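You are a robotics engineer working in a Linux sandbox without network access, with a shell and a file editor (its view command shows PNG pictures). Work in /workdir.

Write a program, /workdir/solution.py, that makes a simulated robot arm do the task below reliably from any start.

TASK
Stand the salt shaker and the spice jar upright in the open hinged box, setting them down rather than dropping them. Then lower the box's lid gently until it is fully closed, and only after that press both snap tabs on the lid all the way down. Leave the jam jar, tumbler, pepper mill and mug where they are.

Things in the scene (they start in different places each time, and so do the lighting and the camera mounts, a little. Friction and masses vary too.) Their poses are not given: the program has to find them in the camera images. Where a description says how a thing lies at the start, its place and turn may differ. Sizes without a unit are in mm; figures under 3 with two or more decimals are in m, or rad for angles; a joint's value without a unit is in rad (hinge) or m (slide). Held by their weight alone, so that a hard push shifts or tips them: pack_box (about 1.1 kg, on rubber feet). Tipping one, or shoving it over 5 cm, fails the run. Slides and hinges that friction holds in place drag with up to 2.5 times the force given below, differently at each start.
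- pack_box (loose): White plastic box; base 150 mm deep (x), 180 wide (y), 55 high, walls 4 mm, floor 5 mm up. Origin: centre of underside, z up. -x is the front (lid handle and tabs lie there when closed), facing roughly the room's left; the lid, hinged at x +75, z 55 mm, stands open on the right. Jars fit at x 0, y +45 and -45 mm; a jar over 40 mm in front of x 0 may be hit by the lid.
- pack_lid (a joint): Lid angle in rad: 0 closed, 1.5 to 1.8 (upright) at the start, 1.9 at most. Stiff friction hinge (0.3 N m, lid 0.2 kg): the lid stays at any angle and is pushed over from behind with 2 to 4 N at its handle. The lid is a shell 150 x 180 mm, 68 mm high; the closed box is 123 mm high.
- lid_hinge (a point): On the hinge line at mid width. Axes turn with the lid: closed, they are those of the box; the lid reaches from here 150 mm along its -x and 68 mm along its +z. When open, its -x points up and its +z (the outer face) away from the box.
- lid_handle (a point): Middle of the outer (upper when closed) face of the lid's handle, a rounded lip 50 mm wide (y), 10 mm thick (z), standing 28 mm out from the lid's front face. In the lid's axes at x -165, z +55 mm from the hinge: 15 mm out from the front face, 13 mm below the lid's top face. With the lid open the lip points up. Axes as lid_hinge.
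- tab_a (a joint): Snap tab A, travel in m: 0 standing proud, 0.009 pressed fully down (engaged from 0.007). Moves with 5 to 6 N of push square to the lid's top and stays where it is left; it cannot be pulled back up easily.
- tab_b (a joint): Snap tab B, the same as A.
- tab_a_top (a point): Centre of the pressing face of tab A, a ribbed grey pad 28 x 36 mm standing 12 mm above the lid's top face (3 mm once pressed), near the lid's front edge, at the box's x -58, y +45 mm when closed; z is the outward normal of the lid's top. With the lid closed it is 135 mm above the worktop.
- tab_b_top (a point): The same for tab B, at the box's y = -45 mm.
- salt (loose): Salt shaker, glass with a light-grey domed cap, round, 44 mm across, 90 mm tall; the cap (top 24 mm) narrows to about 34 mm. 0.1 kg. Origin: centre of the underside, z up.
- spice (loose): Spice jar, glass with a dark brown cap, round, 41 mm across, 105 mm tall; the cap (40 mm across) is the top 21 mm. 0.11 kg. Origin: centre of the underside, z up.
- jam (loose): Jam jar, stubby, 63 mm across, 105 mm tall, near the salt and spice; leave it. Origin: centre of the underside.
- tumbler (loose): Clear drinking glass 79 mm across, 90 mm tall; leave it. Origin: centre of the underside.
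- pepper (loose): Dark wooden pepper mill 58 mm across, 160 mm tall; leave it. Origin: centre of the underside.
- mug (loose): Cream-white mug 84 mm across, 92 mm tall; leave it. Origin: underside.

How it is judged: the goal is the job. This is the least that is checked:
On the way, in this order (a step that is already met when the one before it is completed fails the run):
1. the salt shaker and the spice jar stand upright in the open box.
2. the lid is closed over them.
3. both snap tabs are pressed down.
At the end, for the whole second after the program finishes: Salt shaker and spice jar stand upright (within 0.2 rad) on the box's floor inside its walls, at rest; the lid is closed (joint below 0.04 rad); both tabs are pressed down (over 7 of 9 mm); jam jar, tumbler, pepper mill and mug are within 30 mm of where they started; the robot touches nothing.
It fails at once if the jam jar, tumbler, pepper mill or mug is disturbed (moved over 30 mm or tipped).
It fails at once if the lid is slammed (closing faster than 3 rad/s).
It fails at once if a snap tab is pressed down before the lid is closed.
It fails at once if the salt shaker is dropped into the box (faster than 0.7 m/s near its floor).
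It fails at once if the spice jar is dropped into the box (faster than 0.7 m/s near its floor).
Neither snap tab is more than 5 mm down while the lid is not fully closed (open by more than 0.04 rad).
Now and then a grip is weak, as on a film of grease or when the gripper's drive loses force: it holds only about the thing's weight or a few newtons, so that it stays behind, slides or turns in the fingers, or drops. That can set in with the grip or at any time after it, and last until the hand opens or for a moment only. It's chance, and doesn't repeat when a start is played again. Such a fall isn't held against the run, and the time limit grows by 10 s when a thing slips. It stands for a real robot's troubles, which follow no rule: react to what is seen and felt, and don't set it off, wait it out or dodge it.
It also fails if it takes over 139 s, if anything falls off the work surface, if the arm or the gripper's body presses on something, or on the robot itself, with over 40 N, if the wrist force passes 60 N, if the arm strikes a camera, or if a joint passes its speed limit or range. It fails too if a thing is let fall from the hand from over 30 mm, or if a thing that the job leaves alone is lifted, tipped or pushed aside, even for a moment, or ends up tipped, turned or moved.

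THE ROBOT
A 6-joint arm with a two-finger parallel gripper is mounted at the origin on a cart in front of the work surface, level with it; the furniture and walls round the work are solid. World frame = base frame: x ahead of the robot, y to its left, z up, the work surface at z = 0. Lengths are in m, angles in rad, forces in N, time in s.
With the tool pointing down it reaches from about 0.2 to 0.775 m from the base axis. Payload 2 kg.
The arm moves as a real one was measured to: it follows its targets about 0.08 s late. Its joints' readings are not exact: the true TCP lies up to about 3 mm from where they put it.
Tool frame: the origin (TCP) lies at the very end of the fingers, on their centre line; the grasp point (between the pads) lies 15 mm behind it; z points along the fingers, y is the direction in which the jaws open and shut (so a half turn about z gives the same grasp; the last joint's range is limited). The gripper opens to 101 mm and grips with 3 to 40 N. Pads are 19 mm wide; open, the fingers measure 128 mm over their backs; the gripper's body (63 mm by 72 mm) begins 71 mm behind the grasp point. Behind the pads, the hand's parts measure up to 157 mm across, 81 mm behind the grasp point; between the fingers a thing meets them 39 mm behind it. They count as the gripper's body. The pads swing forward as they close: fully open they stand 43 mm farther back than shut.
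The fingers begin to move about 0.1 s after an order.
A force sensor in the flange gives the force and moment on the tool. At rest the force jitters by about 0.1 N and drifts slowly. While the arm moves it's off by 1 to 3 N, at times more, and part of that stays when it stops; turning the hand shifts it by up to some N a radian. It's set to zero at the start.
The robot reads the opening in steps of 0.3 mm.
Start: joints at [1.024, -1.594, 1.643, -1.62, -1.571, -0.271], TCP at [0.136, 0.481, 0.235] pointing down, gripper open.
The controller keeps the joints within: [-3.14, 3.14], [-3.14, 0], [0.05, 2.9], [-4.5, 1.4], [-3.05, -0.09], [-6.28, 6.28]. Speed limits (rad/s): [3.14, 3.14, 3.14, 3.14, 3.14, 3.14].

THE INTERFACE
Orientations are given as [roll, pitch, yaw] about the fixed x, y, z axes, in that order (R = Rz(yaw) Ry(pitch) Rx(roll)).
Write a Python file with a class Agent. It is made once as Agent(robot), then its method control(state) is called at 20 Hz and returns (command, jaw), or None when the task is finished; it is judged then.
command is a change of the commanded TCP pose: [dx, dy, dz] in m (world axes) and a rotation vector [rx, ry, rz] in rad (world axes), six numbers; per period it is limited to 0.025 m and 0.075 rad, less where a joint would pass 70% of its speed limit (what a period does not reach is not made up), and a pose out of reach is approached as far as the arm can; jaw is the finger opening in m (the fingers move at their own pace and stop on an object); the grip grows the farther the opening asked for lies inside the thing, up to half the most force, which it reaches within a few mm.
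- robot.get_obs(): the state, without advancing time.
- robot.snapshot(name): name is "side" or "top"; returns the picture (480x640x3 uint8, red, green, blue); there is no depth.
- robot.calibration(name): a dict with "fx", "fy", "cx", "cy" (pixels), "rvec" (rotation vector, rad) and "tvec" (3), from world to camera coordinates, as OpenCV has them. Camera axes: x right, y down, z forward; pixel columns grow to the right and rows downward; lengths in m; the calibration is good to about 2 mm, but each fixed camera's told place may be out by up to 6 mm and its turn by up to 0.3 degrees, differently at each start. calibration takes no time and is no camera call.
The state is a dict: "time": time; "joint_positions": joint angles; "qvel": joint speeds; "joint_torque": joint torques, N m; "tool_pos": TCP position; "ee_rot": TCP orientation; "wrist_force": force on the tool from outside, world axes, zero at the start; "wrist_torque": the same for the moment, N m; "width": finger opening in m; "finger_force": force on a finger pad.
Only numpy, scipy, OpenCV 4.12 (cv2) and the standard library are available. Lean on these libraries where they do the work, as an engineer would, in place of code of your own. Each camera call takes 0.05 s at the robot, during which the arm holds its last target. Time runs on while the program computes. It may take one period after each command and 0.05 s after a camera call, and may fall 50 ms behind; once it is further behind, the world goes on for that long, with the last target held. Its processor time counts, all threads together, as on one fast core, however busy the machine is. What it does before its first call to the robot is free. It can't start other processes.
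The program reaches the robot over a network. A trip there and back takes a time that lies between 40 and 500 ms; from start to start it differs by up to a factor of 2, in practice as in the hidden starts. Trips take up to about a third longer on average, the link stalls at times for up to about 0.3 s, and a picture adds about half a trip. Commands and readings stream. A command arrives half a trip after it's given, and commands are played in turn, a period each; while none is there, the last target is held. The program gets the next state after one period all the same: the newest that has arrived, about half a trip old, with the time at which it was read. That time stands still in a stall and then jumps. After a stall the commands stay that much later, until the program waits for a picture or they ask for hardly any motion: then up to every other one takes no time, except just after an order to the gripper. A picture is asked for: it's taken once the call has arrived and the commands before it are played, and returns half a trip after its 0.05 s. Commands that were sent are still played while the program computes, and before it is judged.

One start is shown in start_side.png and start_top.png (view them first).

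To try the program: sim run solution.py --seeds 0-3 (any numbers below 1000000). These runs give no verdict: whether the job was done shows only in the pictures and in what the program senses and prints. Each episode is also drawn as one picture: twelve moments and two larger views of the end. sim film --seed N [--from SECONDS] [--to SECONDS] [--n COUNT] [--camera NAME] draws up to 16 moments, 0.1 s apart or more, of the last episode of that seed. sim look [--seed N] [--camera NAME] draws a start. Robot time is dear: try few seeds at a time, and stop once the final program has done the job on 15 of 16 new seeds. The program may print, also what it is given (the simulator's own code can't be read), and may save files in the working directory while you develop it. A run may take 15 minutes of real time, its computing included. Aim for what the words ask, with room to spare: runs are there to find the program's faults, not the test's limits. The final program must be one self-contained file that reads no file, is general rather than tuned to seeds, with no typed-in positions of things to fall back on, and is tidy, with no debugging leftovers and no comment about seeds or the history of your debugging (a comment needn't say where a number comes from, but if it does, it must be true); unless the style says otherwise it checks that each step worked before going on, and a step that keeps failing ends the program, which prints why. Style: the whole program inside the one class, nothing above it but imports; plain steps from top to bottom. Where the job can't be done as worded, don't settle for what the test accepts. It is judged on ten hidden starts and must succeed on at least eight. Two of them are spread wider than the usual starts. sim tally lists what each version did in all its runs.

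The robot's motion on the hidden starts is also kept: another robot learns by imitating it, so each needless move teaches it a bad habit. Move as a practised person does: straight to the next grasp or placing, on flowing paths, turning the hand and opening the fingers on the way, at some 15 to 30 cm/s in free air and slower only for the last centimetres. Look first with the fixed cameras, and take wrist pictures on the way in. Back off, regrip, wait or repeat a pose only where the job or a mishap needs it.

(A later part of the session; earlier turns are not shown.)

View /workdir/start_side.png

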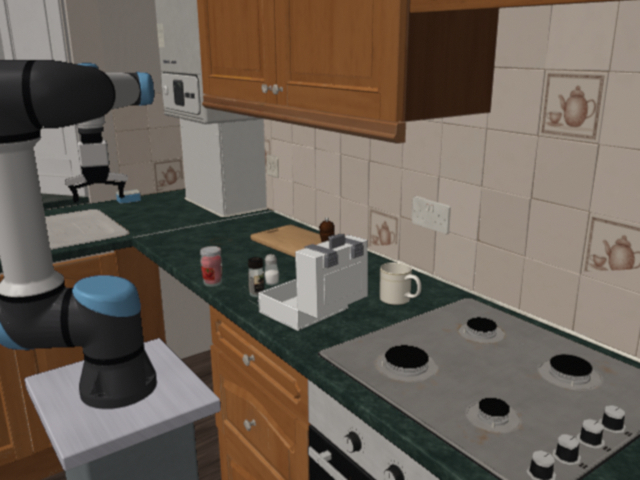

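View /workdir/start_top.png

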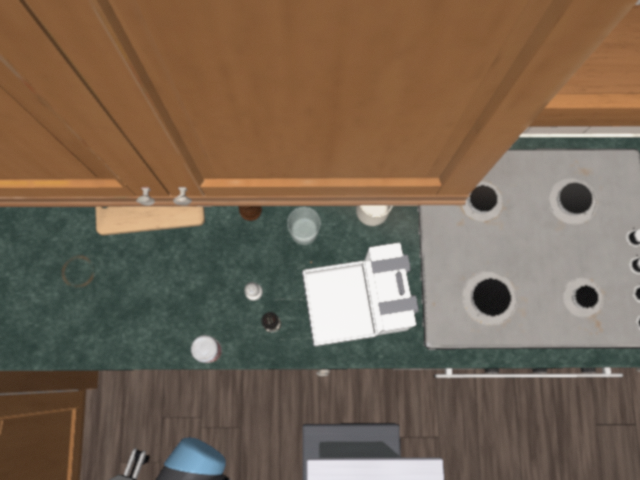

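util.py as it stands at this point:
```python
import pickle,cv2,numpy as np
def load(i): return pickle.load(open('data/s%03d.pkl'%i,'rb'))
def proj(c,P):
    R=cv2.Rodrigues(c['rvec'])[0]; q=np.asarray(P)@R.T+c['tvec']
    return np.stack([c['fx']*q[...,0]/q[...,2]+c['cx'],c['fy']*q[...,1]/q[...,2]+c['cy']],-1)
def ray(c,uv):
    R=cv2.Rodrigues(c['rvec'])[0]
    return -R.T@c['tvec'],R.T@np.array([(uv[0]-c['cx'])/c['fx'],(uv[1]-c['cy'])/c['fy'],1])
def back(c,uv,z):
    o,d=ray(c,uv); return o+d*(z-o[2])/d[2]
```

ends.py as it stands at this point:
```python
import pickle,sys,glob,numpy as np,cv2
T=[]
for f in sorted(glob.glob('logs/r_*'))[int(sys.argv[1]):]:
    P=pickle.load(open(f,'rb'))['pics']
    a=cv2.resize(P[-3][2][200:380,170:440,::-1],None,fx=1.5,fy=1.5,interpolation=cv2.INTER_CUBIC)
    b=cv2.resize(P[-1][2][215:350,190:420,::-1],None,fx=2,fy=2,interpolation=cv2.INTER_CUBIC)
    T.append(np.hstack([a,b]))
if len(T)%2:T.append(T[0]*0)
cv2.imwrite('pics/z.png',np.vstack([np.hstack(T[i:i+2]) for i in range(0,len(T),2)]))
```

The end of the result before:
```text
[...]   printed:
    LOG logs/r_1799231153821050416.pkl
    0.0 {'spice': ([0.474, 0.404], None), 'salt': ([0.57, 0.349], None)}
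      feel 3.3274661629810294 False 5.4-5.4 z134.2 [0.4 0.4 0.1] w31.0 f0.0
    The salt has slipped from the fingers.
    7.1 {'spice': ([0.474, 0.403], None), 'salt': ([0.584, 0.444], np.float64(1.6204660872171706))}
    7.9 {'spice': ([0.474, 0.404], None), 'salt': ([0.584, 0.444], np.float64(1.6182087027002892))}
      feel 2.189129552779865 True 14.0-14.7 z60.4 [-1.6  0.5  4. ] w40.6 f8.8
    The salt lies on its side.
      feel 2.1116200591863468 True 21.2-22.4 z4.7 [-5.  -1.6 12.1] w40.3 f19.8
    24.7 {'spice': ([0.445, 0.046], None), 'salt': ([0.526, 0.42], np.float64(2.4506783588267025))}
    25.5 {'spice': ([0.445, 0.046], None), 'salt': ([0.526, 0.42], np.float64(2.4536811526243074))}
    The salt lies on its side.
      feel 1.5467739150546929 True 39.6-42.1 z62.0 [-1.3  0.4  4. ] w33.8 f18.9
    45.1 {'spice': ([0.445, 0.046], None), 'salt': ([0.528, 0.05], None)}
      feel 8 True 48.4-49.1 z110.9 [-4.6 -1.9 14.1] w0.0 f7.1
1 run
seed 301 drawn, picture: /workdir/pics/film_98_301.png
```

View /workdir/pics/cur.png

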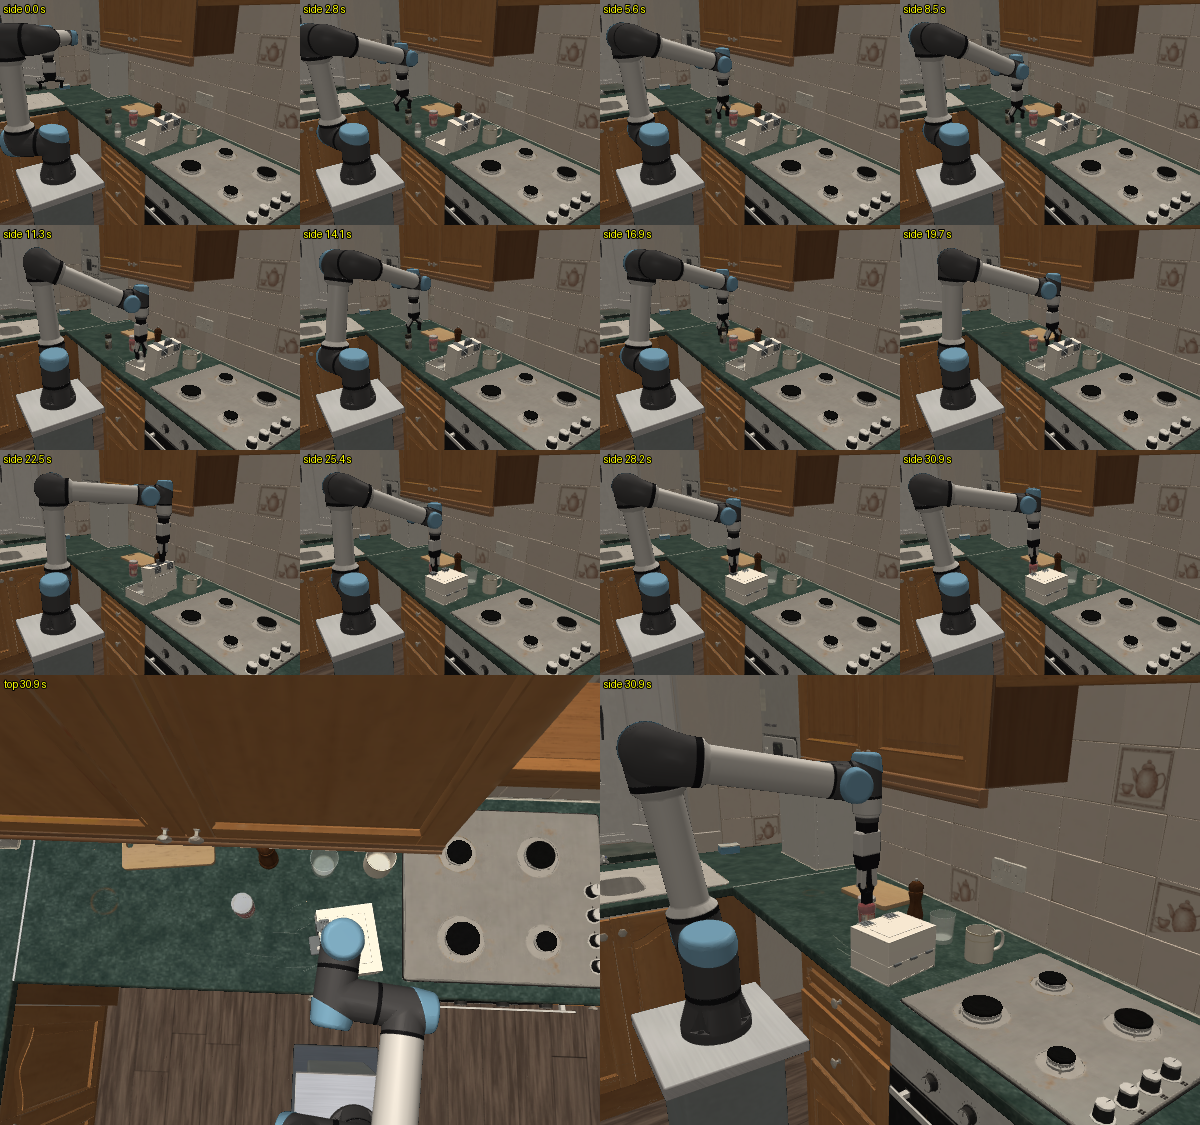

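```bash
cd /workdir; sed -n 1,300p solution.py; awk 'length>120' solution.py; sed -n '/def segment/,$p' solution.py
```

```text
import collections
import itertools

import cv2
import numpy as np
from scipy import ndimage, optimize
from scipy.spatial.transform import Rotation as Rot


class Agent:
    """Stands the salt and the spice in the hinged box, closes the lid and presses its tabs.

    A hand pose is (x, y, z, yaw, lean): the TCP, the heading of the jaws' axis, and the hand's
    lean about that axis. The box's pose is (x, y, yaw, lid angle). The steps are generators
    that yield one command per control period. Readings trail the commands by about half a
    second, so contacts are approached to a known height and only then felt for.
    """

    class Failed(Exception):
        """A step cannot be done; the message says why."""

    PERIOD = 0.05
    FAST = 0.28                    # m/s in free air
    TURN_RATE = 1.3                # rad/s
    UP = np.array([0, 0, 1.0, 0, 0])
    PAD_OFFSET = 0.021             # from the pads' middle to the TCP, with a jar between them
    WRIST_OFFSET = 0.333           # from the TCP to the wrist's centre
    CUPBOARD_X, KNOBS_X = 0.58, 0.555   # the wrist's centre stays short of these

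    # grip_z is the height on the jar at which it is held, jaw the opening that grips it firmly.
    # Both jars narrow upwards: taper is the most one slides down per unit that the fingers close.
    JARS = {"salt": dict(height=0.090, grip_z=0.070, jaw=0.031, taper=9),
            "spice": dict(height=0.105, grip_z=0.078, jaw=0.038, taper=50)}
    LYING_Z = 0.026                # height of the pads' middle for a jar on its side
    HINGE = np.array([0.075, 0.0, 0.055])
    FLOOR_Z, WALL_Z, HANDLE_Z, PRESSED_TAB_Z = 0.005, 0.055, 0.110, 0.126

    # The top picture is resampled to a plan of the worktop: rows along x, columns along y.
    PLAN_ORIGIN, PLAN_STEP, PLAN_SHAPE = np.array([0.28, -0.25]), 0.002, (260, 480)
    PLAN_Z = 0.047                 # the middle of a standing jar
    WORK_X = (0.355, 0.66)         # the worktop between its front edge and the cupboard

    def __init__(self, robot):
        self.robot = robot
        self.jars = {}
        self.recent_pushes = collections.deque(maxlen=30)
        self.script = self.run()

    def control(self, state):
        self.state = state
        self.recent_pushes.append(state["wrist_force"][2])
        try:
            return next(self.script, None)
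        except self.Failed as reason:
            print("Giving up:", reason)
            return None

    # ---- The job ----

    def run(self):
        self.pose = np.r_[self.state["tool_pos"], self.state["ee_rot"][2] - np.pi / 2, 0.0]
        self.jaw = self.state["width"]
        top, side = self.robot.snapshot("top"), self.robot.snapshot("side")
        self.locate_box(top, side)
        self.find_jars(top)
        yield from self.pack_jars()
        handle_z = yield from self.close_lid()
        for tab_y in (0.045, -0.045):
            yield from self.press_tab(tab_y, handle_z + self.PRESSED_TAB_Z - self.HANDLE_Z)
        yield from self.move([(self.pose + 0.06 * self.UP, 0.2)])

    def pack_jars(self):
        """Ends with the hand behind the lid and both jars seen standing in the box."""
        for _ in range(7):
            todo = [name for name in self.JARS if not self.is_packed(name)]
            for name in sorted(todo, key=lambda name: np.linalg.norm(self.jars[name]["xy"] - self.box[:2])):
                if not (yield from self.pack(name)):
                    yield from self.look_again()
                    break
            else:
                yield from self.go_behind_lid()
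                self.find_jars(self.robot.snapshot("top"))
                if all(self.is_packed(name) for name in self.JARS):
                    return
                print("A jar does not stand in its place.")
                yield from self.look_again()
        raise self.Failed("the jars still do not stand in the box after several tries")

    def pack(self, name):
        """Returns whether the jar was set down in the box."""
        jar, size = self.jars[name], self.JARS[name]
        if jar["heading"] is None:
            grip = np.r_[jar["xy"], self.ground(jar["xy"]) + size["grip_z"]]
            if not (yield from self.pick(name, self.grip_pose(grip, *self.choose_grasp(name)))):
                return False
            return (yield from self.place(name, self.box[2] + np.pi / 2, doubt=0.0))

        # A toppled jar is taken with the hand leaning 45 degrees over its cap; leaning
        # 45 degrees the other way then stands it up.
        print(f"The {name} lies on its side.")
        if not self.can_stand_up(self.room_round(name), jar["xy"], jar["heading"]):
            yield from self.lay_ready(name)
            return False
        grip = np.r_[jar["xy"] + (size["grip_z"] - size["height"] / 2) * self.way(jar["heading"]), self.LYING_Z]
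        if not (yield from self.pick(name, self.grip_pose(grip, jar["heading"] + np.pi / 2, -np.pi / 4))):
            return False
        aloft, yaw = np.r_[grip[:2], 0.21], max(self.box[2] + np.pi / 2, 0.15)
        turns = [self.pose[3:], (self.pose[3], 0), (yaw, 0), (yaw, np.pi / 4)]
        yield from self.move([(self.grip_pose(aloft, *turn), 0.2) for turn in turns], self.lost)
        return (yield from self.place(name, yaw, doubt=0.012))

    def pick(self, name, grasp, opening=0.072):
        """Returns whether the fingers closed firmly on something as wide as the jar."""
        above = self.backed(grasp, max(0.08, (0.13 - grasp[2]) / np.cos(grasp[4])))
        route = self.way_out()
        if self.is_steep(grasp):
            route += [(np.r_[above[:2], 0.17, grasp[3], 0], self.FAST, opening)]
        yield from self.move(route + [(above, self.FAST, opening), (self.backed(grasp, 0.01), 0.2), (grasp, 0.08)])
        self.jaw = self.JARS[name]["jaw"]
        gripped = yield from self.wait(1.8, lambda: self.state["finger_force"] > 10)
        yield from self.wait(self.PERIOD)
        self.held_width = self.state["width"]
        if not gripped or self.held_width > 0.048:
            print(f"No firm grip on the {name}.")
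            return False
        return True

    def place(self, name, yaw, doubt):
        """Carries the held jar to its side of the box; doubt is how much lower it may hang."""
        other = self.other_jar(name)
        side = -self.to_box(other)[1] if self.is_inside(other) else self.jars[name]["xy"][0] - other[0]
        spot = self.in_box(self.box, [-0.004, np.copysign(0.042, side), self.FLOOR_Z + self.JARS[name]["grip_z"]])
        down = self.grip_pose(spot, yaw, self.pose[4])
        high = down + (self.carry_height(name, spot[:2]) + doubt - self.FLOOR_Z) * self.UP
        if not (yield from self.set_down(name, high, down, doubt)):
            return False
        self.things[self.things == self.jars[name]["label"]] = 0
        self.jars[name] = dict(xy=spot[:2], heading=None, label=0)
        return True

    def set_down(self, name, high, down, doubt):
        """Carries the jar by way of pose high to pose down, and lets go once it is felt to rest."""
        route = [(np.r_[self.pose[:2], max(self.pose[2], high[2]), self.pose[3:]], self.FAST), (high, self.FAST)]
        if doubt:
            route += [(down + doubt * self.UP, 0.12)]
        else:
            # An eased grip gives way if the jar has slid down unnoticed and lands early.
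            route += [(down + 0.024 * self.UP, 0.18), (down + 0.006 * self.UP, 0.08, self.held_width + 0.00015),
                      (down - 0.001 * self.UP, 0.04)]

        def slide():
            closed = self.held_width - self.state["width"]
            return min(closed * self.JARS[name]["taper"], 0.04) if closed > 0.0007 else 0.0

        def height():
            return np.linalg.norm(self.pose[:3] - down[:3])

        yield from self.move(route, lambda: self.lost() or (slide() and height() < 0.045))
        if slide() and not self.lost() and doubt + slide() < height() < 0.045:
            yield from self.move([(down + (doubt + slide()) * self.UP, 0.08)], self.lost)
        in_air = np.median(self.recent_pushes)
        lead = 0.002 if doubt or slide() else 0.0009
        if not (yield from self.feel_down(in_air + 3.2, lead, down[2] - doubt - 0.005, self.lost)):
            print(f"The {name} has slipped from the fingers.")
            return False
        self.jaw = self.held_width + 0.016
        yield from self.wait(0.2)
        return True

    def lay_ready(self, name):
        """Moves a toppled jar to a free place, its cap to the robot's near left, where it can be stood up."""
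        jar, room = self.jars[name], self.room_round(name)
        across = self.way(jar["heading"] + np.pi / 2)
        grips = [jar["xy"] + along * self.way(jar["heading"]) for along in (0, 0.012, -0.012, 0.024, -0.024)]
        gaps = [room(grip + np.outer([-0.037, 0.037], across)).min() for grip in grips]
        grip, gap = max(zip(grips, gaps), key=lambda option: min(option[1], 0.02))
        if gap < 0.008:
            raise self.Failed(f"the {name} has toppled where the fingers have no room beside it")
        heading = 2.45
        spots = [np.array(xy) for xy in itertools.product(np.arange(0.41, 0.55, 0.02), np.arange(0.2, 0.56, 0.02))]
        spots = [xy for xy in spots if self.can_stand_up(room, xy, heading, margin=0.012)]
        if not spots:
            raise self.Failed(f"there is no free place to stand the {name} up")
        spot = min(spots, key=lambda xy: np.linalg.norm(xy - jar["xy"]))
        spot = spot + (grip - jar["xy"]) @ self.way(jar["heading"]) * self.way(heading)
        turn = (heading - jar["heading"] + np.pi) % (2 * np.pi) - np.pi
        yaw = (jar["heading"] + turn / 2) % np.pi - np.pi / 2 - turn / 2
        grasp = self.grip_pose(np.r_[grip, self.ground(grip) + self.LYING_Z], yaw, 0)
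        if (yield from self.pick(name, grasp, opening=0.052 + min(gap, 0.018))):
            down = self.grip_pose(np.r_[spot, self.LYING_Z], yaw + turn, 0)
            yield from self.set_down(name, down + 0.13 * self.UP, down, doubt=0.003)

    def look_again(self):
        """After a mishap: draws the hand out of the view and waits for the jars to lie still."""
        self.jaw = max(self.jaw, min(self.state["width"] + 0.02, 0.07))
        yield from self.wait(0.2)
        route = self.way_out()
        if self.to_box(self.pose[:2])[0] > self.HINGE[0]:
            route += [(np.r_[self.pose[:2], 0.28, self.pose[3:]], self.FAST),
                      (np.r_[self.box[:2], 0.28, self.pose[3:]], self.FAST)]
        yield from self.move(route + [(np.r_[0.26, max(self.pose[1], 0.27), 0.22, 0.3, 0], self.FAST)])
        for _ in range(12):
            before = self.jars
            self.find_jars(self.robot.snapshot("top"))
            if all(np.linalg.norm(self.jars[name]["xy"] - before[name]["xy"]) < 0.002 or self.is_packed(name)
                   for name in self.JARS):
                return
            yield from self.wait(0.2)

    def go_behind_lid(self):
        start = self.lid_pose(self.box[3], back=0.02)
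        over = np.r_[self.in_box(self.box, [0.035, 0, 0.268]), start[3:]]
        yield from self.move(self.way_out() + [(over, self.FAST, 0.0), (np.r_[start[:2], over[2:]], self.FAST),
                                               (start, 0.2)])

    def close_lid(self):
        """Pushes the handle round the hinge with shut fingers; returns the TCP's height on it."""
        route = [(self.lid_pose(angle), 0.17) for angle in np.linspace(self.box[3], 0.12, 16)]
        route += [(self.lid_pose(0.007), 0.04)]
        if (yield from self.move(route, lambda: np.linalg.norm(self.state["wrist_force"]) > 28)):
            raise self.Failed("the lid is blocked")
        if not (yield from self.feel_down(8, 0.0015, self.HANDLE_Z - 0.006)):
            raise self.Failed("the lid was not felt to come to rest on the box")
        if self.state["tool_pos"][2] > self.HANDLE_Z + 0.005:
            raise self.Failed("the lid stops short of closed")
        return self.state["tool_pos"][2]

    def press_tab(self, tab_y, pressed_z):
        down = np.r_[self.in_box(self.box, [-0.058, tab_y, pressed_z]), self.pose[3:]]
        clear = down + 0.024 * self.UP

        def is_down():
            return self.state["tool_pos"][2] < pressed_z + 0.0008 and self.state["wrist_force"][2] > 3

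        yield from self.move([(np.r_[self.pose[:2], clear[2:]], 0.16), (clear, 0.2),
                              (down + 0.011 * self.UP, 0.1), (down - 0.0012 * self.UP, 0.03)])
        yield from self.feel_down(28, 0.002, pressed_z - 0.003, lambda: self.arrived() and is_down())
        if not is_down():
            raise self.Failed("a snap tab did not go down")

    # ---- Planning ----

    def is_packed(self, name):
        """Whether the jar stands in the box, clear of the lid's swing and of the other jar's place."""
        jar = self.jars[name]
        x, y = self.to_box(jar["xy"])
        leaves_room = abs(y) > 0.03 or self.is_inside(self.other_jar(name))
        return jar["heading"] is None and self.is_inside(jar["xy"]) and x > -0.036 and leaves_room

    def other_jar(self, name):
        return next(jar["xy"] for key, jar in self.jars.items() if key != name)

    def choose_grasp(self, name):
        """Yaw and lean for a standing jar: little turning, room for the fingers, wrist clear of the cupboard."""
        xy, room = self.jars[name]["xy"], self.room_round(name)
        if self.is_inside(xy):
            return self.box[2] + np.pi / 2, 0.0
        excess = max(0.0, xy[0] - self.KNOBS_X) / self.WRIST_OFFSET
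        options = []
        for yaw in np.arange(0.6, 2.5, 0.1) if excess else np.arange(-1.2, 1.95, 0.1):
            lean = np.arcsin(excess / np.sin(yaw)) if excess else 0.0
            gap = room(xy + np.outer([-0.06, -0.045, 0.045, 0.06], self.way(yaw))).min()
            options.append((abs(yaw - 0.3) + 5 * lean + 100 * max(0, 0.03 - gap), yaw, lean))
        return min(options)[1:]

    def can_stand_up(self, room, xy, heading, margin=0.0):
        """Whether the hand can lean in over the cap of a jar lying at xy."""
        lane = room(xy + np.outer([-0.03, 0.02, 0.06, 0.1, 0.15], self.way(heading)))
        reach = np.linalg.norm(xy + 0.33 * self.way(heading))
        return (1.6 < heading < 2.8 and xy[0] < 0.55 - margin and 0.42 + margin < reach < 0.73 - 2 * margin
                and np.all(lane > np.add([0.03, 0.058, 0.062, 0.06, 0.04], margin)))

    def room_round(self, name):
        """A function giving the distance from points to everything but the named jar."""
        clutter = (self.things > 0) & (self.things != self.jars[name]["label"])
        room = ndimage.distance_transform_edt(~clutter) * self.PLAN_STEP
        return lambda points: ndimage.map_coordinates(
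            room, ((points - self.PLAN_ORIGIN) / self.PLAN_STEP).T, order=1, mode="nearest")

    def carry_height(self, name, goal):
        """Height for the jar's underside: over the box's wall, or over a jar that is in the way."""
        way = np.linspace(self.jars[name]["xy"], goal, 40)
        others = self.bystanders + [self.other_jar(name)]
        blocked = any(np.linalg.norm(way - xy, axis=1).min() < 0.073 for xy in others)
        return 0.135 if blocked else self.WALL_Z + 0.03

    def lid_pose(self, angle, back=0.0):
        """The hand with its fingers' front edge on the handle.

        The edge works outwards as the lid comes down, so that the fingers clear the lid's front face.
        """
        out = np.interp(angle, [0.1, 0.4, 0.7, 0.9], [0.031, 0.028, 0.024, 0.020])
        edge = self.on_lid(self.box, angle, [-0.15 - out, 0, 0.055])
        return np.r_[edge[:2] + (0.0095 + back) * self.way(self.box[2]), edge[2], self.box[2] + np.pi / 2, 0]

    def grip_pose(self, point, yaw, lean):
        return self.backed(np.r_[point, yaw, lean], -self.PAD_OFFSET)

    def backed(self, pose, distance):
        return np.r_[pose[:3] - self.orientation(pose).apply([0, 0, distance]), pose[3:]]
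    def segment(self, image):
        """Labels the things in the plan; also gives its greenness and brightness, the worktop's being 1."""
        cam = self.cams[0]

        def region(points):
            drawn = np.zeros(image.shape[:2], np.uint8)
            cv2.fillConvexPoly(drawn, cv2.convexHull(np.int32(self.project(cam, points).round())), 255)
            return self.plan_view(drawn, cam, self.PLAN_Z) > 127

        red, green, _ = cv2.split(cv2.GaussianBlur(self.plan_view(image, cam, self.PLAN_Z), (0, 0), 0.8))
        tint = (green - red) / (green + red + 20)
        worktop = tint > np.percentile(tint, 70)
        tint, level = tint / np.median(tint[worktop]), green / np.median(green[worktop])
        nearby = ndimage.grey_closing(cv2.blur(tint, (9, 9)), 45).clip(0.4, 1)   # glare pales the worktop
        on_worktop = (tint < 0.5 * nearby) | (level > 1.7)
        holes, _ = ndimage.label(~ndimage.binary_closing(on_worktop, iterations=2))
        on_worktop = (holes == 0) | (np.bincount(holes.ravel())[holes] < 200)   # the spice's label has green in it
        on_worktop[:round((self.WORK_X[0] - self.PLAN_ORIGIN[0]) / self.PLAN_STEP)] = False

        corners = self.corners(self.box)
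        box = ndimage.binary_dilation(region(corners[:8]) | region(corners[8:]), iterations=2)
        floor = region(self.in_box(self.box, list(itertools.product((-0.068, 0.068), (-0.083, 0.083), [self.FLOOR_Z]))))
        white = ndimage.grey_closing(level, 31)
        shade = np.where(floor, white - level, 0)
        on_floor = shade > np.maximum(0.02 * white, 0.35 * ndimage.maximum_filter(shade, 5))
        on_floor = ndimage.binary_fill_holes(ndimage.binary_closing(on_floor, iterations=2))

        # Growing each thing from its thick core parts things that touch and drops specks.
        mask = np.where(box, on_floor, on_worktop)
        cores, count = ndimage.label(ndimage.distance_transform_edt(mask) > 6)
        distance, nearest = ndimage.distance_transform_edt(cores == 0, return_indices=True)
        things = np.where(mask & (distance < 8), cores[tuple(nearest)], 0)
        things[box & ~floor] = count + 1
        return things, tint, level

    def find_jars(self, image):
        """Sets each jar's place and, if it lies on its side, the heading of its cap."""
        self.things, tint, level = self.segment(image)
        found, self.bystanders = {}, []
        for label in range(1, self.things.max()):
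            blob = self.things == label
            points = self.PLAN_ORIGIN + np.argwhere(blob) * self.PLAN_STEP
            xy = points.mean(axis=0)
            if not 280 < len(points) < 1800 or xy[0] > self.WORK_X[1] or self.to_box(xy)[0] > self.HINGE[0]:
                continue
            axes = np.linalg.eigh(np.cov(points.T))[1]
            across, along = ((points - xy) @ axes).T
            if not (0.033 < np.ptp(across) < 0.056 and np.ptp(along) < 0.125 and -0.8 < np.median(tint[blob]) < 0.28):
                self.bystanders.append(xy)
                continue
            darkest = np.percentile(level[ndimage.binary_erosion(blob, iterations=3)], 15)
            name = "spice" if darkest < 1.35 else "salt"
            heading = None
            if np.ptp(along) > 0.078:
                ends = [along > along.max() - 0.02, along < along.min() + 0.02]
                cue = [level[blob][end].mean() if name == "spice" else end.sum() for end in ends]
                cap_way = axes[:, 1] * (1 if cue[0] < cue[1] else -1)
                heading = np.arctan2(cap_way[1], cap_way[0])
                eye = -Rot.from_rotvec(self.cams[0]["rvec"]).inv().apply(self.cams[0]["tvec"])
                middle = xy + axes[:, 1] * (along.max() + along.min()) / 2
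                xy = eye[:2] + (middle - eye[:2]) * (eye[2] - 0.021) / (eye[2] - self.PLAN_Z)
            found[name] = dict(xy=xy, heading=heading, label=label)
        # The pale salt may not show on the white floor; it then is where it was felt to stand.
        if "salt" not in found and "salt" in self.jars and self.is_packed("salt"):
            found["salt"] = self.jars["salt"]
        for name in self.JARS:
            if name not in found:
                raise self.Failed(f"the {name} is not to be seen")
        self.jars = found
```

```bash
cd /workdir; sim run solution.py --seeds 400-407 | tee final.txt | grep -v drawn; sim run solution.py --seeds 408-415 | tee -a final.txt | grep -v drawn; python3 - <<'E'
import cv2,numpy as np
T=[]
for l in open('final.txt'):
    if 'drawn' in l:
        im=cv2.imread(l.split()[-1]); a=cv2.resize(im[845:1015,760:1030],None,fx=1.4,fy=1.4,interpolation=cv2.INTER_CUBIC)
        cv2.putText(a,l.split()[1],(5,20),0,.6,(0,255,255),2);T.append(a)
cv2.imwrite('pics/z.png',np.vstack([np.hstack(T[i:i+4]) for i in range(0,16,4)]))
E
sim tally solution.py
```

View /workdir/pics/z.png

```text
seed 400: ran (26.21 s, 0.23 s of it while the program computed)
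  peaks (forces smoothed over 0.04 s; joint_speed as a share of its limit): {'wrist_N': 21.1, 'joint_speed': 0.28}
seed 401: ran (29.45 s, 0.23 s of it while the program computed)
  peaks (forces smoothed over 0.04 s; joint_speed as a share of its limit): {'wrist_N': 19.76, 'joint_speed': 0.3}
seed 402: ran (27.22 s, 0.24 s of it while the program computed)
  peaks (forces smoothed over 0.04 s; joint_speed as a share of its limit): {'wrist_N': 19.24, 'joint_speed': 0.28}
seed 403: ran (28.51 s, 0.24 s of it while the program computed)
  peaks (forces smoothed over 0.04 s; joint_speed as a share of its limit): {'wrist_N': 19.79, 'joint_speed': 0.31}
  printed:
    The salt has slipped from the fingers.
seed 404: ran (35.66 s, 0.25 s of it while the program computed)
  peaks (forces smoothed over 0.04 s; joint_speed as a share of its limit): {'wrist_N': 20.5, 'joint_speed': 0.32}
  printed:
    The spice has slipped from the fingers.
seed 405: ran (28.9 s, 0.23 s of it while the program computed)
  peaks (forces smoothed over 0.04 s; joint_speed as a share of its limit): {'wrist_N': 21.18, 'joint_speed': 0.29}
seed 406: ran (29.58 s, 0.23 s of it while the program computed)
  peaks (forces smoothed over 0.04 s; joint_speed as a share of its limit): {'wrist_N': 20.01, 'joint_speed': 0.45}
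seed 407: ran (29.0 s, 0.22 s of it while the program computed)
  peaks (forces smoothed over 0.04 s; joint_speed as a share of its limit): {'wrist_N': 21.0, 'joint_speed': 0.32}
8 run
seed 408: ran (30.22 s, 0.24 s of it while the program computed)
  peaks (forces smoothed over 0.04 s; joint_speed as a share of its limit): {'wrist_N': 19.41, 'joint_speed': 0.31}
seed 409: ran (26.94 s, 0.23 s of it while the program computed)
  peaks (forces smoothed over 0.04 s; joint_speed as a share of its limit): {'wrist_N': 21.13, 'joint_speed': 0.3}
seed 410: ran (32.04 s, 0.23 s of it while the program computed)
  peaks (forces smoothed over 0.04 s; joint_speed as a share of its limit): {'wrist_N': 19.96, 'joint_speed': 0.32}
  printed:
    The salt has slipped from the fingers.
seed 411: ran (25.77 s, 0.23 s of it while the program computed)
  peaks (forces smoothed over 0.04 s; joint_speed as a share of its limit): {'wrist_N': 19.54, 'joint_speed': 0.31}
seed 412: ran (28.12 s, 0.24 s of it while the program computed)
  peaks (forces smoothed over 0.04 s; joint_speed as a share of its limit): {'wrist_N': 17.61, 'joint_speed': 0.29}
seed 413: ran (26.09 s, 0.24 s of it while the program computed)
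  peaks (forces smoothed over 0.04 s; joint_speed as a share of its limit): {'wrist_N': 20.4, 'joint_speed': 0.31}
seed 414: ran (28.71 s, 0.23 s of it while the program computed)
  peaks (forces smoothed over 0.04 s; joint_speed as a share of its limit): {'wrist_N': 18.88, 'joint_speed': 0.3}
seed 415: ran (26.92 s, 0.24 s of it while the program computed)
  peaks (forces smoothed over 0.04 s; joint_speed as a share of its limit): {'wrist_N': 20.23, 'joint_speed': 0.35}
8 run
versions 1-4: 60 runs
version 5, dev.py: 8 runs, on seeds 8-15; peak wrist force 60 N, highest fall 0 mm, largest shift of a thing to be left alone 42 mm
version 6, dev.py: 1 runs, on seeds 15; peak wrist force 37 N, highest fall 0 mm, largest shift of a thing to be left alone 41 mm
version 7, exp.py: 1 runs, on seeds 13; peak wrist force 60 N, highest fall 0 mm, largest shift of a thing to be left alone 0 mm
version 8, dev.py: 3 runs, on seeds 8,12,15; peak wrist force 21 N, highest fall 0 mm, largest shift of a thing to be left alone 1 mm
version 9, inj.py: 4 runs, on seeds 1-2,16-17; peak wrist force 15 N, highest fall 60 mm, largest shift of a thing to be left alone 0 mm
version 10, inj.py: 3 runs, on seeds 2,16-17; peak wrist force 34 N, highest fall 60 mm, largest shift of a thing to be left alone 0 mm
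version 11, dev.py: 8 runs, on seeds 200-207; peak wrist force 20 N, highest fall 0 mm, largest shift of a thing to be left alone 1 mm
version 12, inj.py: 1 runs, on seeds 16; peak wrist force 40 N, highest fall 50 mm, largest shift of a thing to be left alone 0 mm
version 13, inj.py: 1 runs, on seeds 3; peak wrist force 13 N, highest fall 29 mm, largest shift of a thing to be left alone 0 mm
version 14, solution.py: 8 runs, on seeds 300-307; peak wrist force 23 N, highest fall 0 mm, largest shift of a thing to be left alone 1 mm
version 15, inj.py: 1 runs, on seeds 3; peak wrist force 21 N, highest fall 29 mm, largest shift of a thing to be left alone 0 mm
version 16, solution.py as it stands: 16 runs, on seeds 400-415; peak wrist force 21 N, highest fall 0 mm, largest shift of a thing to be left alone 1 mm
```

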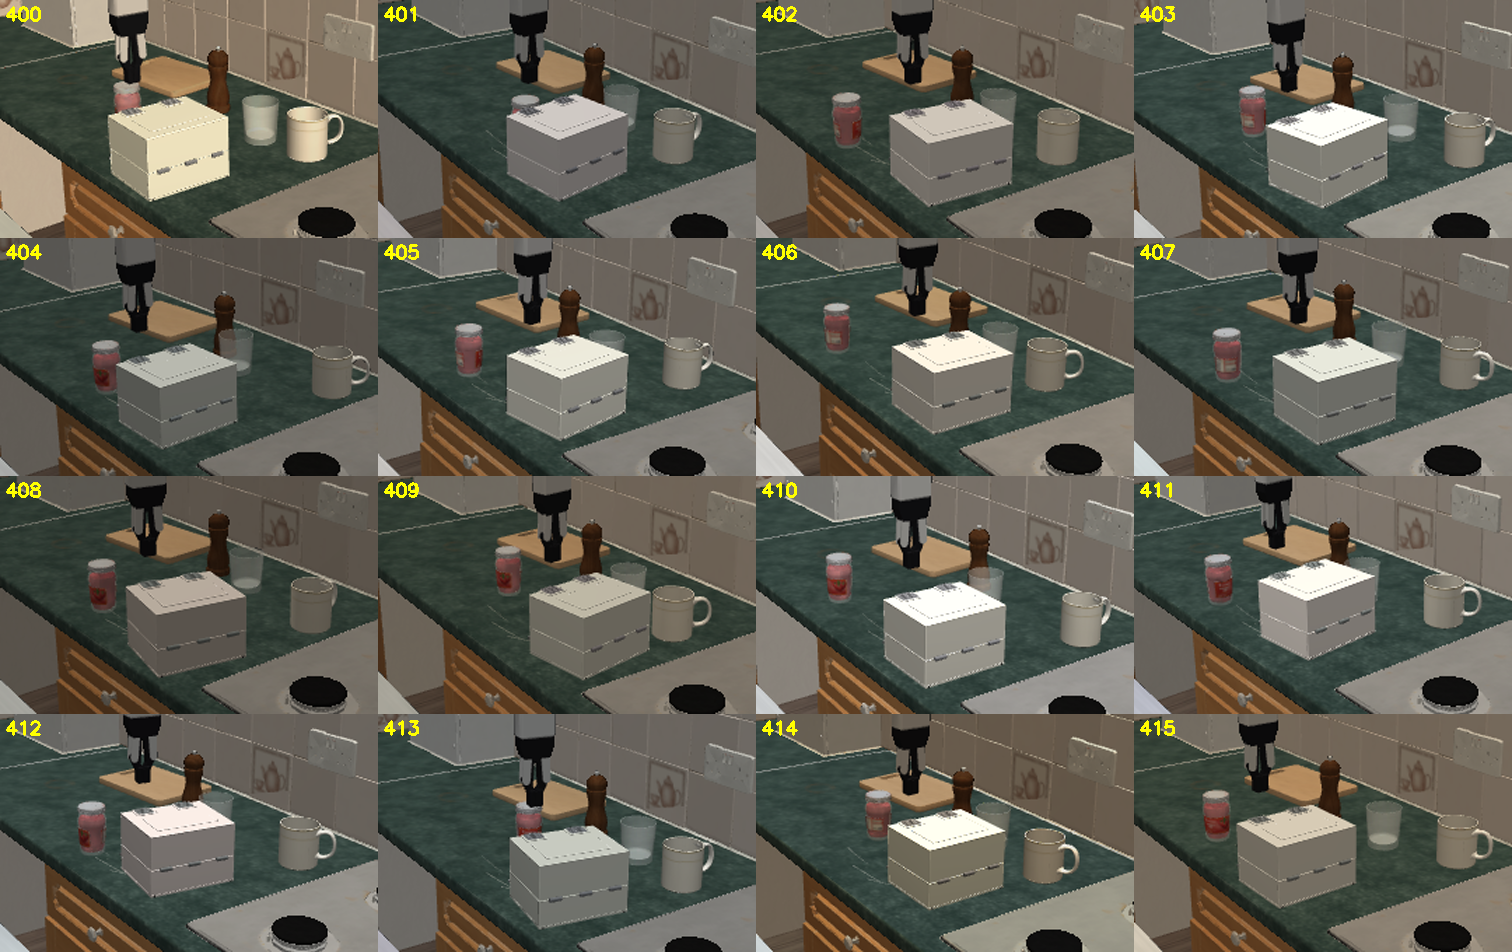

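```bash
cd /workdir; sim tally capture.py | head -8; python3 - <<'E'
import cv2,numpy as np
F={l.split()[1]:l.split()[-1] for l in open('final.txt') if 'drawn' in l}
T=[cv2.resize(cv2.imread(F[k])[890:960,830:980],None,fx=4,fy=4,interpolation=cv2.INTER_CUBIC) for k in ('401','402','403','413')]
cv2.imwrite('pics/z.png',np.vstack([np.hstack(T[:2]),np.hstack(T[2:])]))
E
python3 - <<'E'
# image shift of the jam jar between first and last side pictures in logged runs
from util import *; from solution import *; import glob
for f in sorted(glob.glob('logs/r_*'))[-24:]:
    d=pickle.load(open(f,'rb'))
    if not d.get('log') or 'pics' not in d: continue
    a=Agent(None);a.box=d['box'];a.cams=d['cams']
    try:
        a.find_jars(d['pics'][0][2]);b0=np.array(a.bystanders);a.find_jars(d['pics'][-3][2]);b1=np.array(a.bystanders)
    except Exception as e: continue
    print(f[-10:],[round(1e3*np.linalg.norm(b1-b,axis=1).min(),2) for b in b0])
E
```

View /workdir/pics/z.png

```text
versions 1-4: 60 runs
version 5, dev.py: 8 runs, on seeds 8-15; peak wrist force 60 N, highest fall 0 mm, largest shift of a thing to be left alone 42 mm
version 6, dev.py: 1 runs, on seeds 15; peak wrist force 37 N, highest fall 0 mm, largest shift of a thing to be left alone 41 mm
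version 7, exp.py: 1 runs, on seeds 13; peak wrist force 60 N, highest fall 0 mm, largest shift of a thing to be left alone 0 mm
version 8, dev.py: 3 runs, on seeds 8,12,15; peak wrist force 21 N, highest fall 0 mm, largest shift of a thing to be left alone 1 mm
version 9, inj.py: 4 runs, on seeds 1-2,16-17; peak wrist force 15 N, highest fall 60 mm, largest shift of a thing to be left alone 0 mm
version 10, inj.py: 3 runs, on seeds 2,16-17; peak wrist force 34 N, highest fall 60 mm, largest shift of a thing to be left alone 0 mm
version 11, dev.py: 8 runs, on seeds 200-207; peak wrist force 20 N, highest fall 0 mm, largest shift of a thing to be left alone 1 mm
186776.pkl [np.float64(0.09)]
650823.pkl [np.float64(0.1)]
898077.pkl [np.float64(0.05)]
562367.pkl [np.float64(0.06)]
733557.pkl [np.float64(0.09)]
483205.pkl [np.float64(0.04)]
864844.pkl [np.float64(0.04)]
473802.pkl [np.float64(0.06)]
479614.pkl [np.float64(0.03)]
696400.pkl [np.float64(0.19)]
909862.pkl [np.float64(0.0)]
497619.pkl [np.float64(0.11)]
841596.pkl [np.float64(0.03)]
782059.pkl [np.float64(0.06)]
592426.pkl [np.float64(0.03)]
091016.pkl [np.float64(0.07)]
538280.pkl [np.float64(0.05)]
712466.pkl [np.float64(0.03)]
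028000.pkl [np.float64(0.04)]
050416.pkl [np.float64(0.02)]
```

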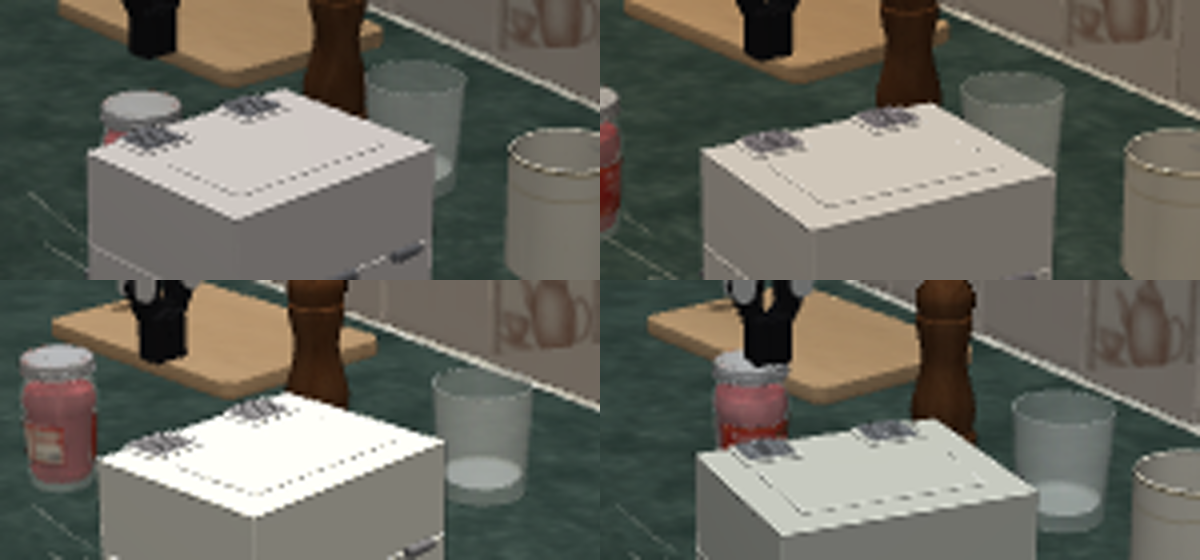

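```bash
cd /workdir; python3 - <<'E'
from util import *; import glob
T=[]
for k in ('650823','898077','562367','696400','909862','497619','841596','782059','592426','091016','538280','479614'):
    d=pickle.load(open(glob.glob('logs/r_*%s.pkl'%k)[0],'rb'));P=d['pics']
    a,b=[cv2.GaussianBlur(P[i][2].astype(np.float32),(0,0),.7)[195:330,180:450] for i in (1,-1)]
    T.append(cv2.resize(np.clip(abs(a-b).max(2)*10,0,255).astype(np.uint8)[...,None]//2*np.uint8([0,1,1])+(a[...,::-1]*.5).astype(np.uint8),None,fx=1.7,fy=1.7))
cv2.imwrite('pics/z.png',np.vstack([np.hstack(T[i:i+4]) for i in (0,4,8)]))
E
```

View /workdir/pics/z.png

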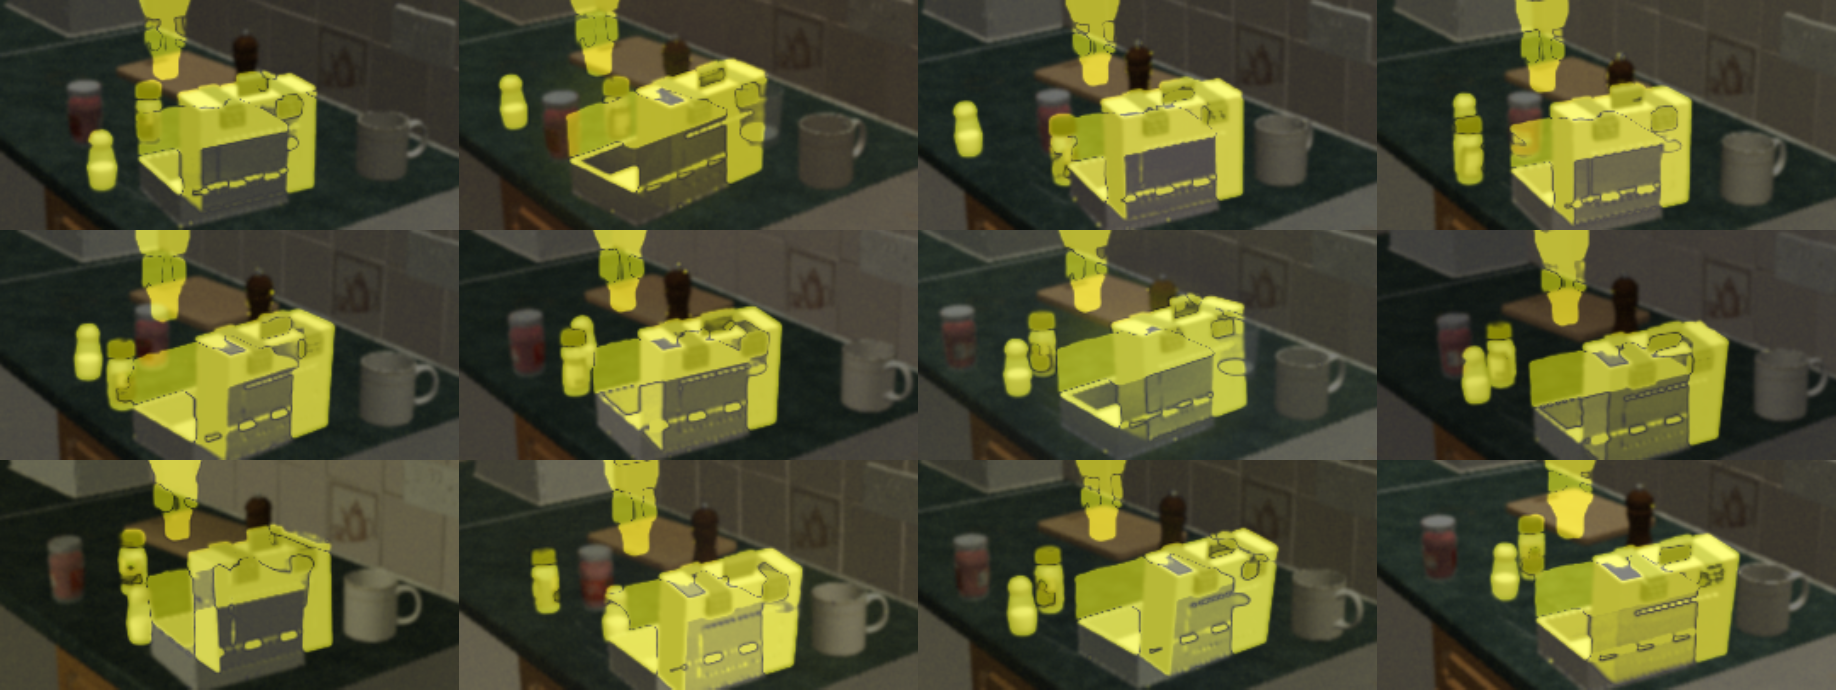

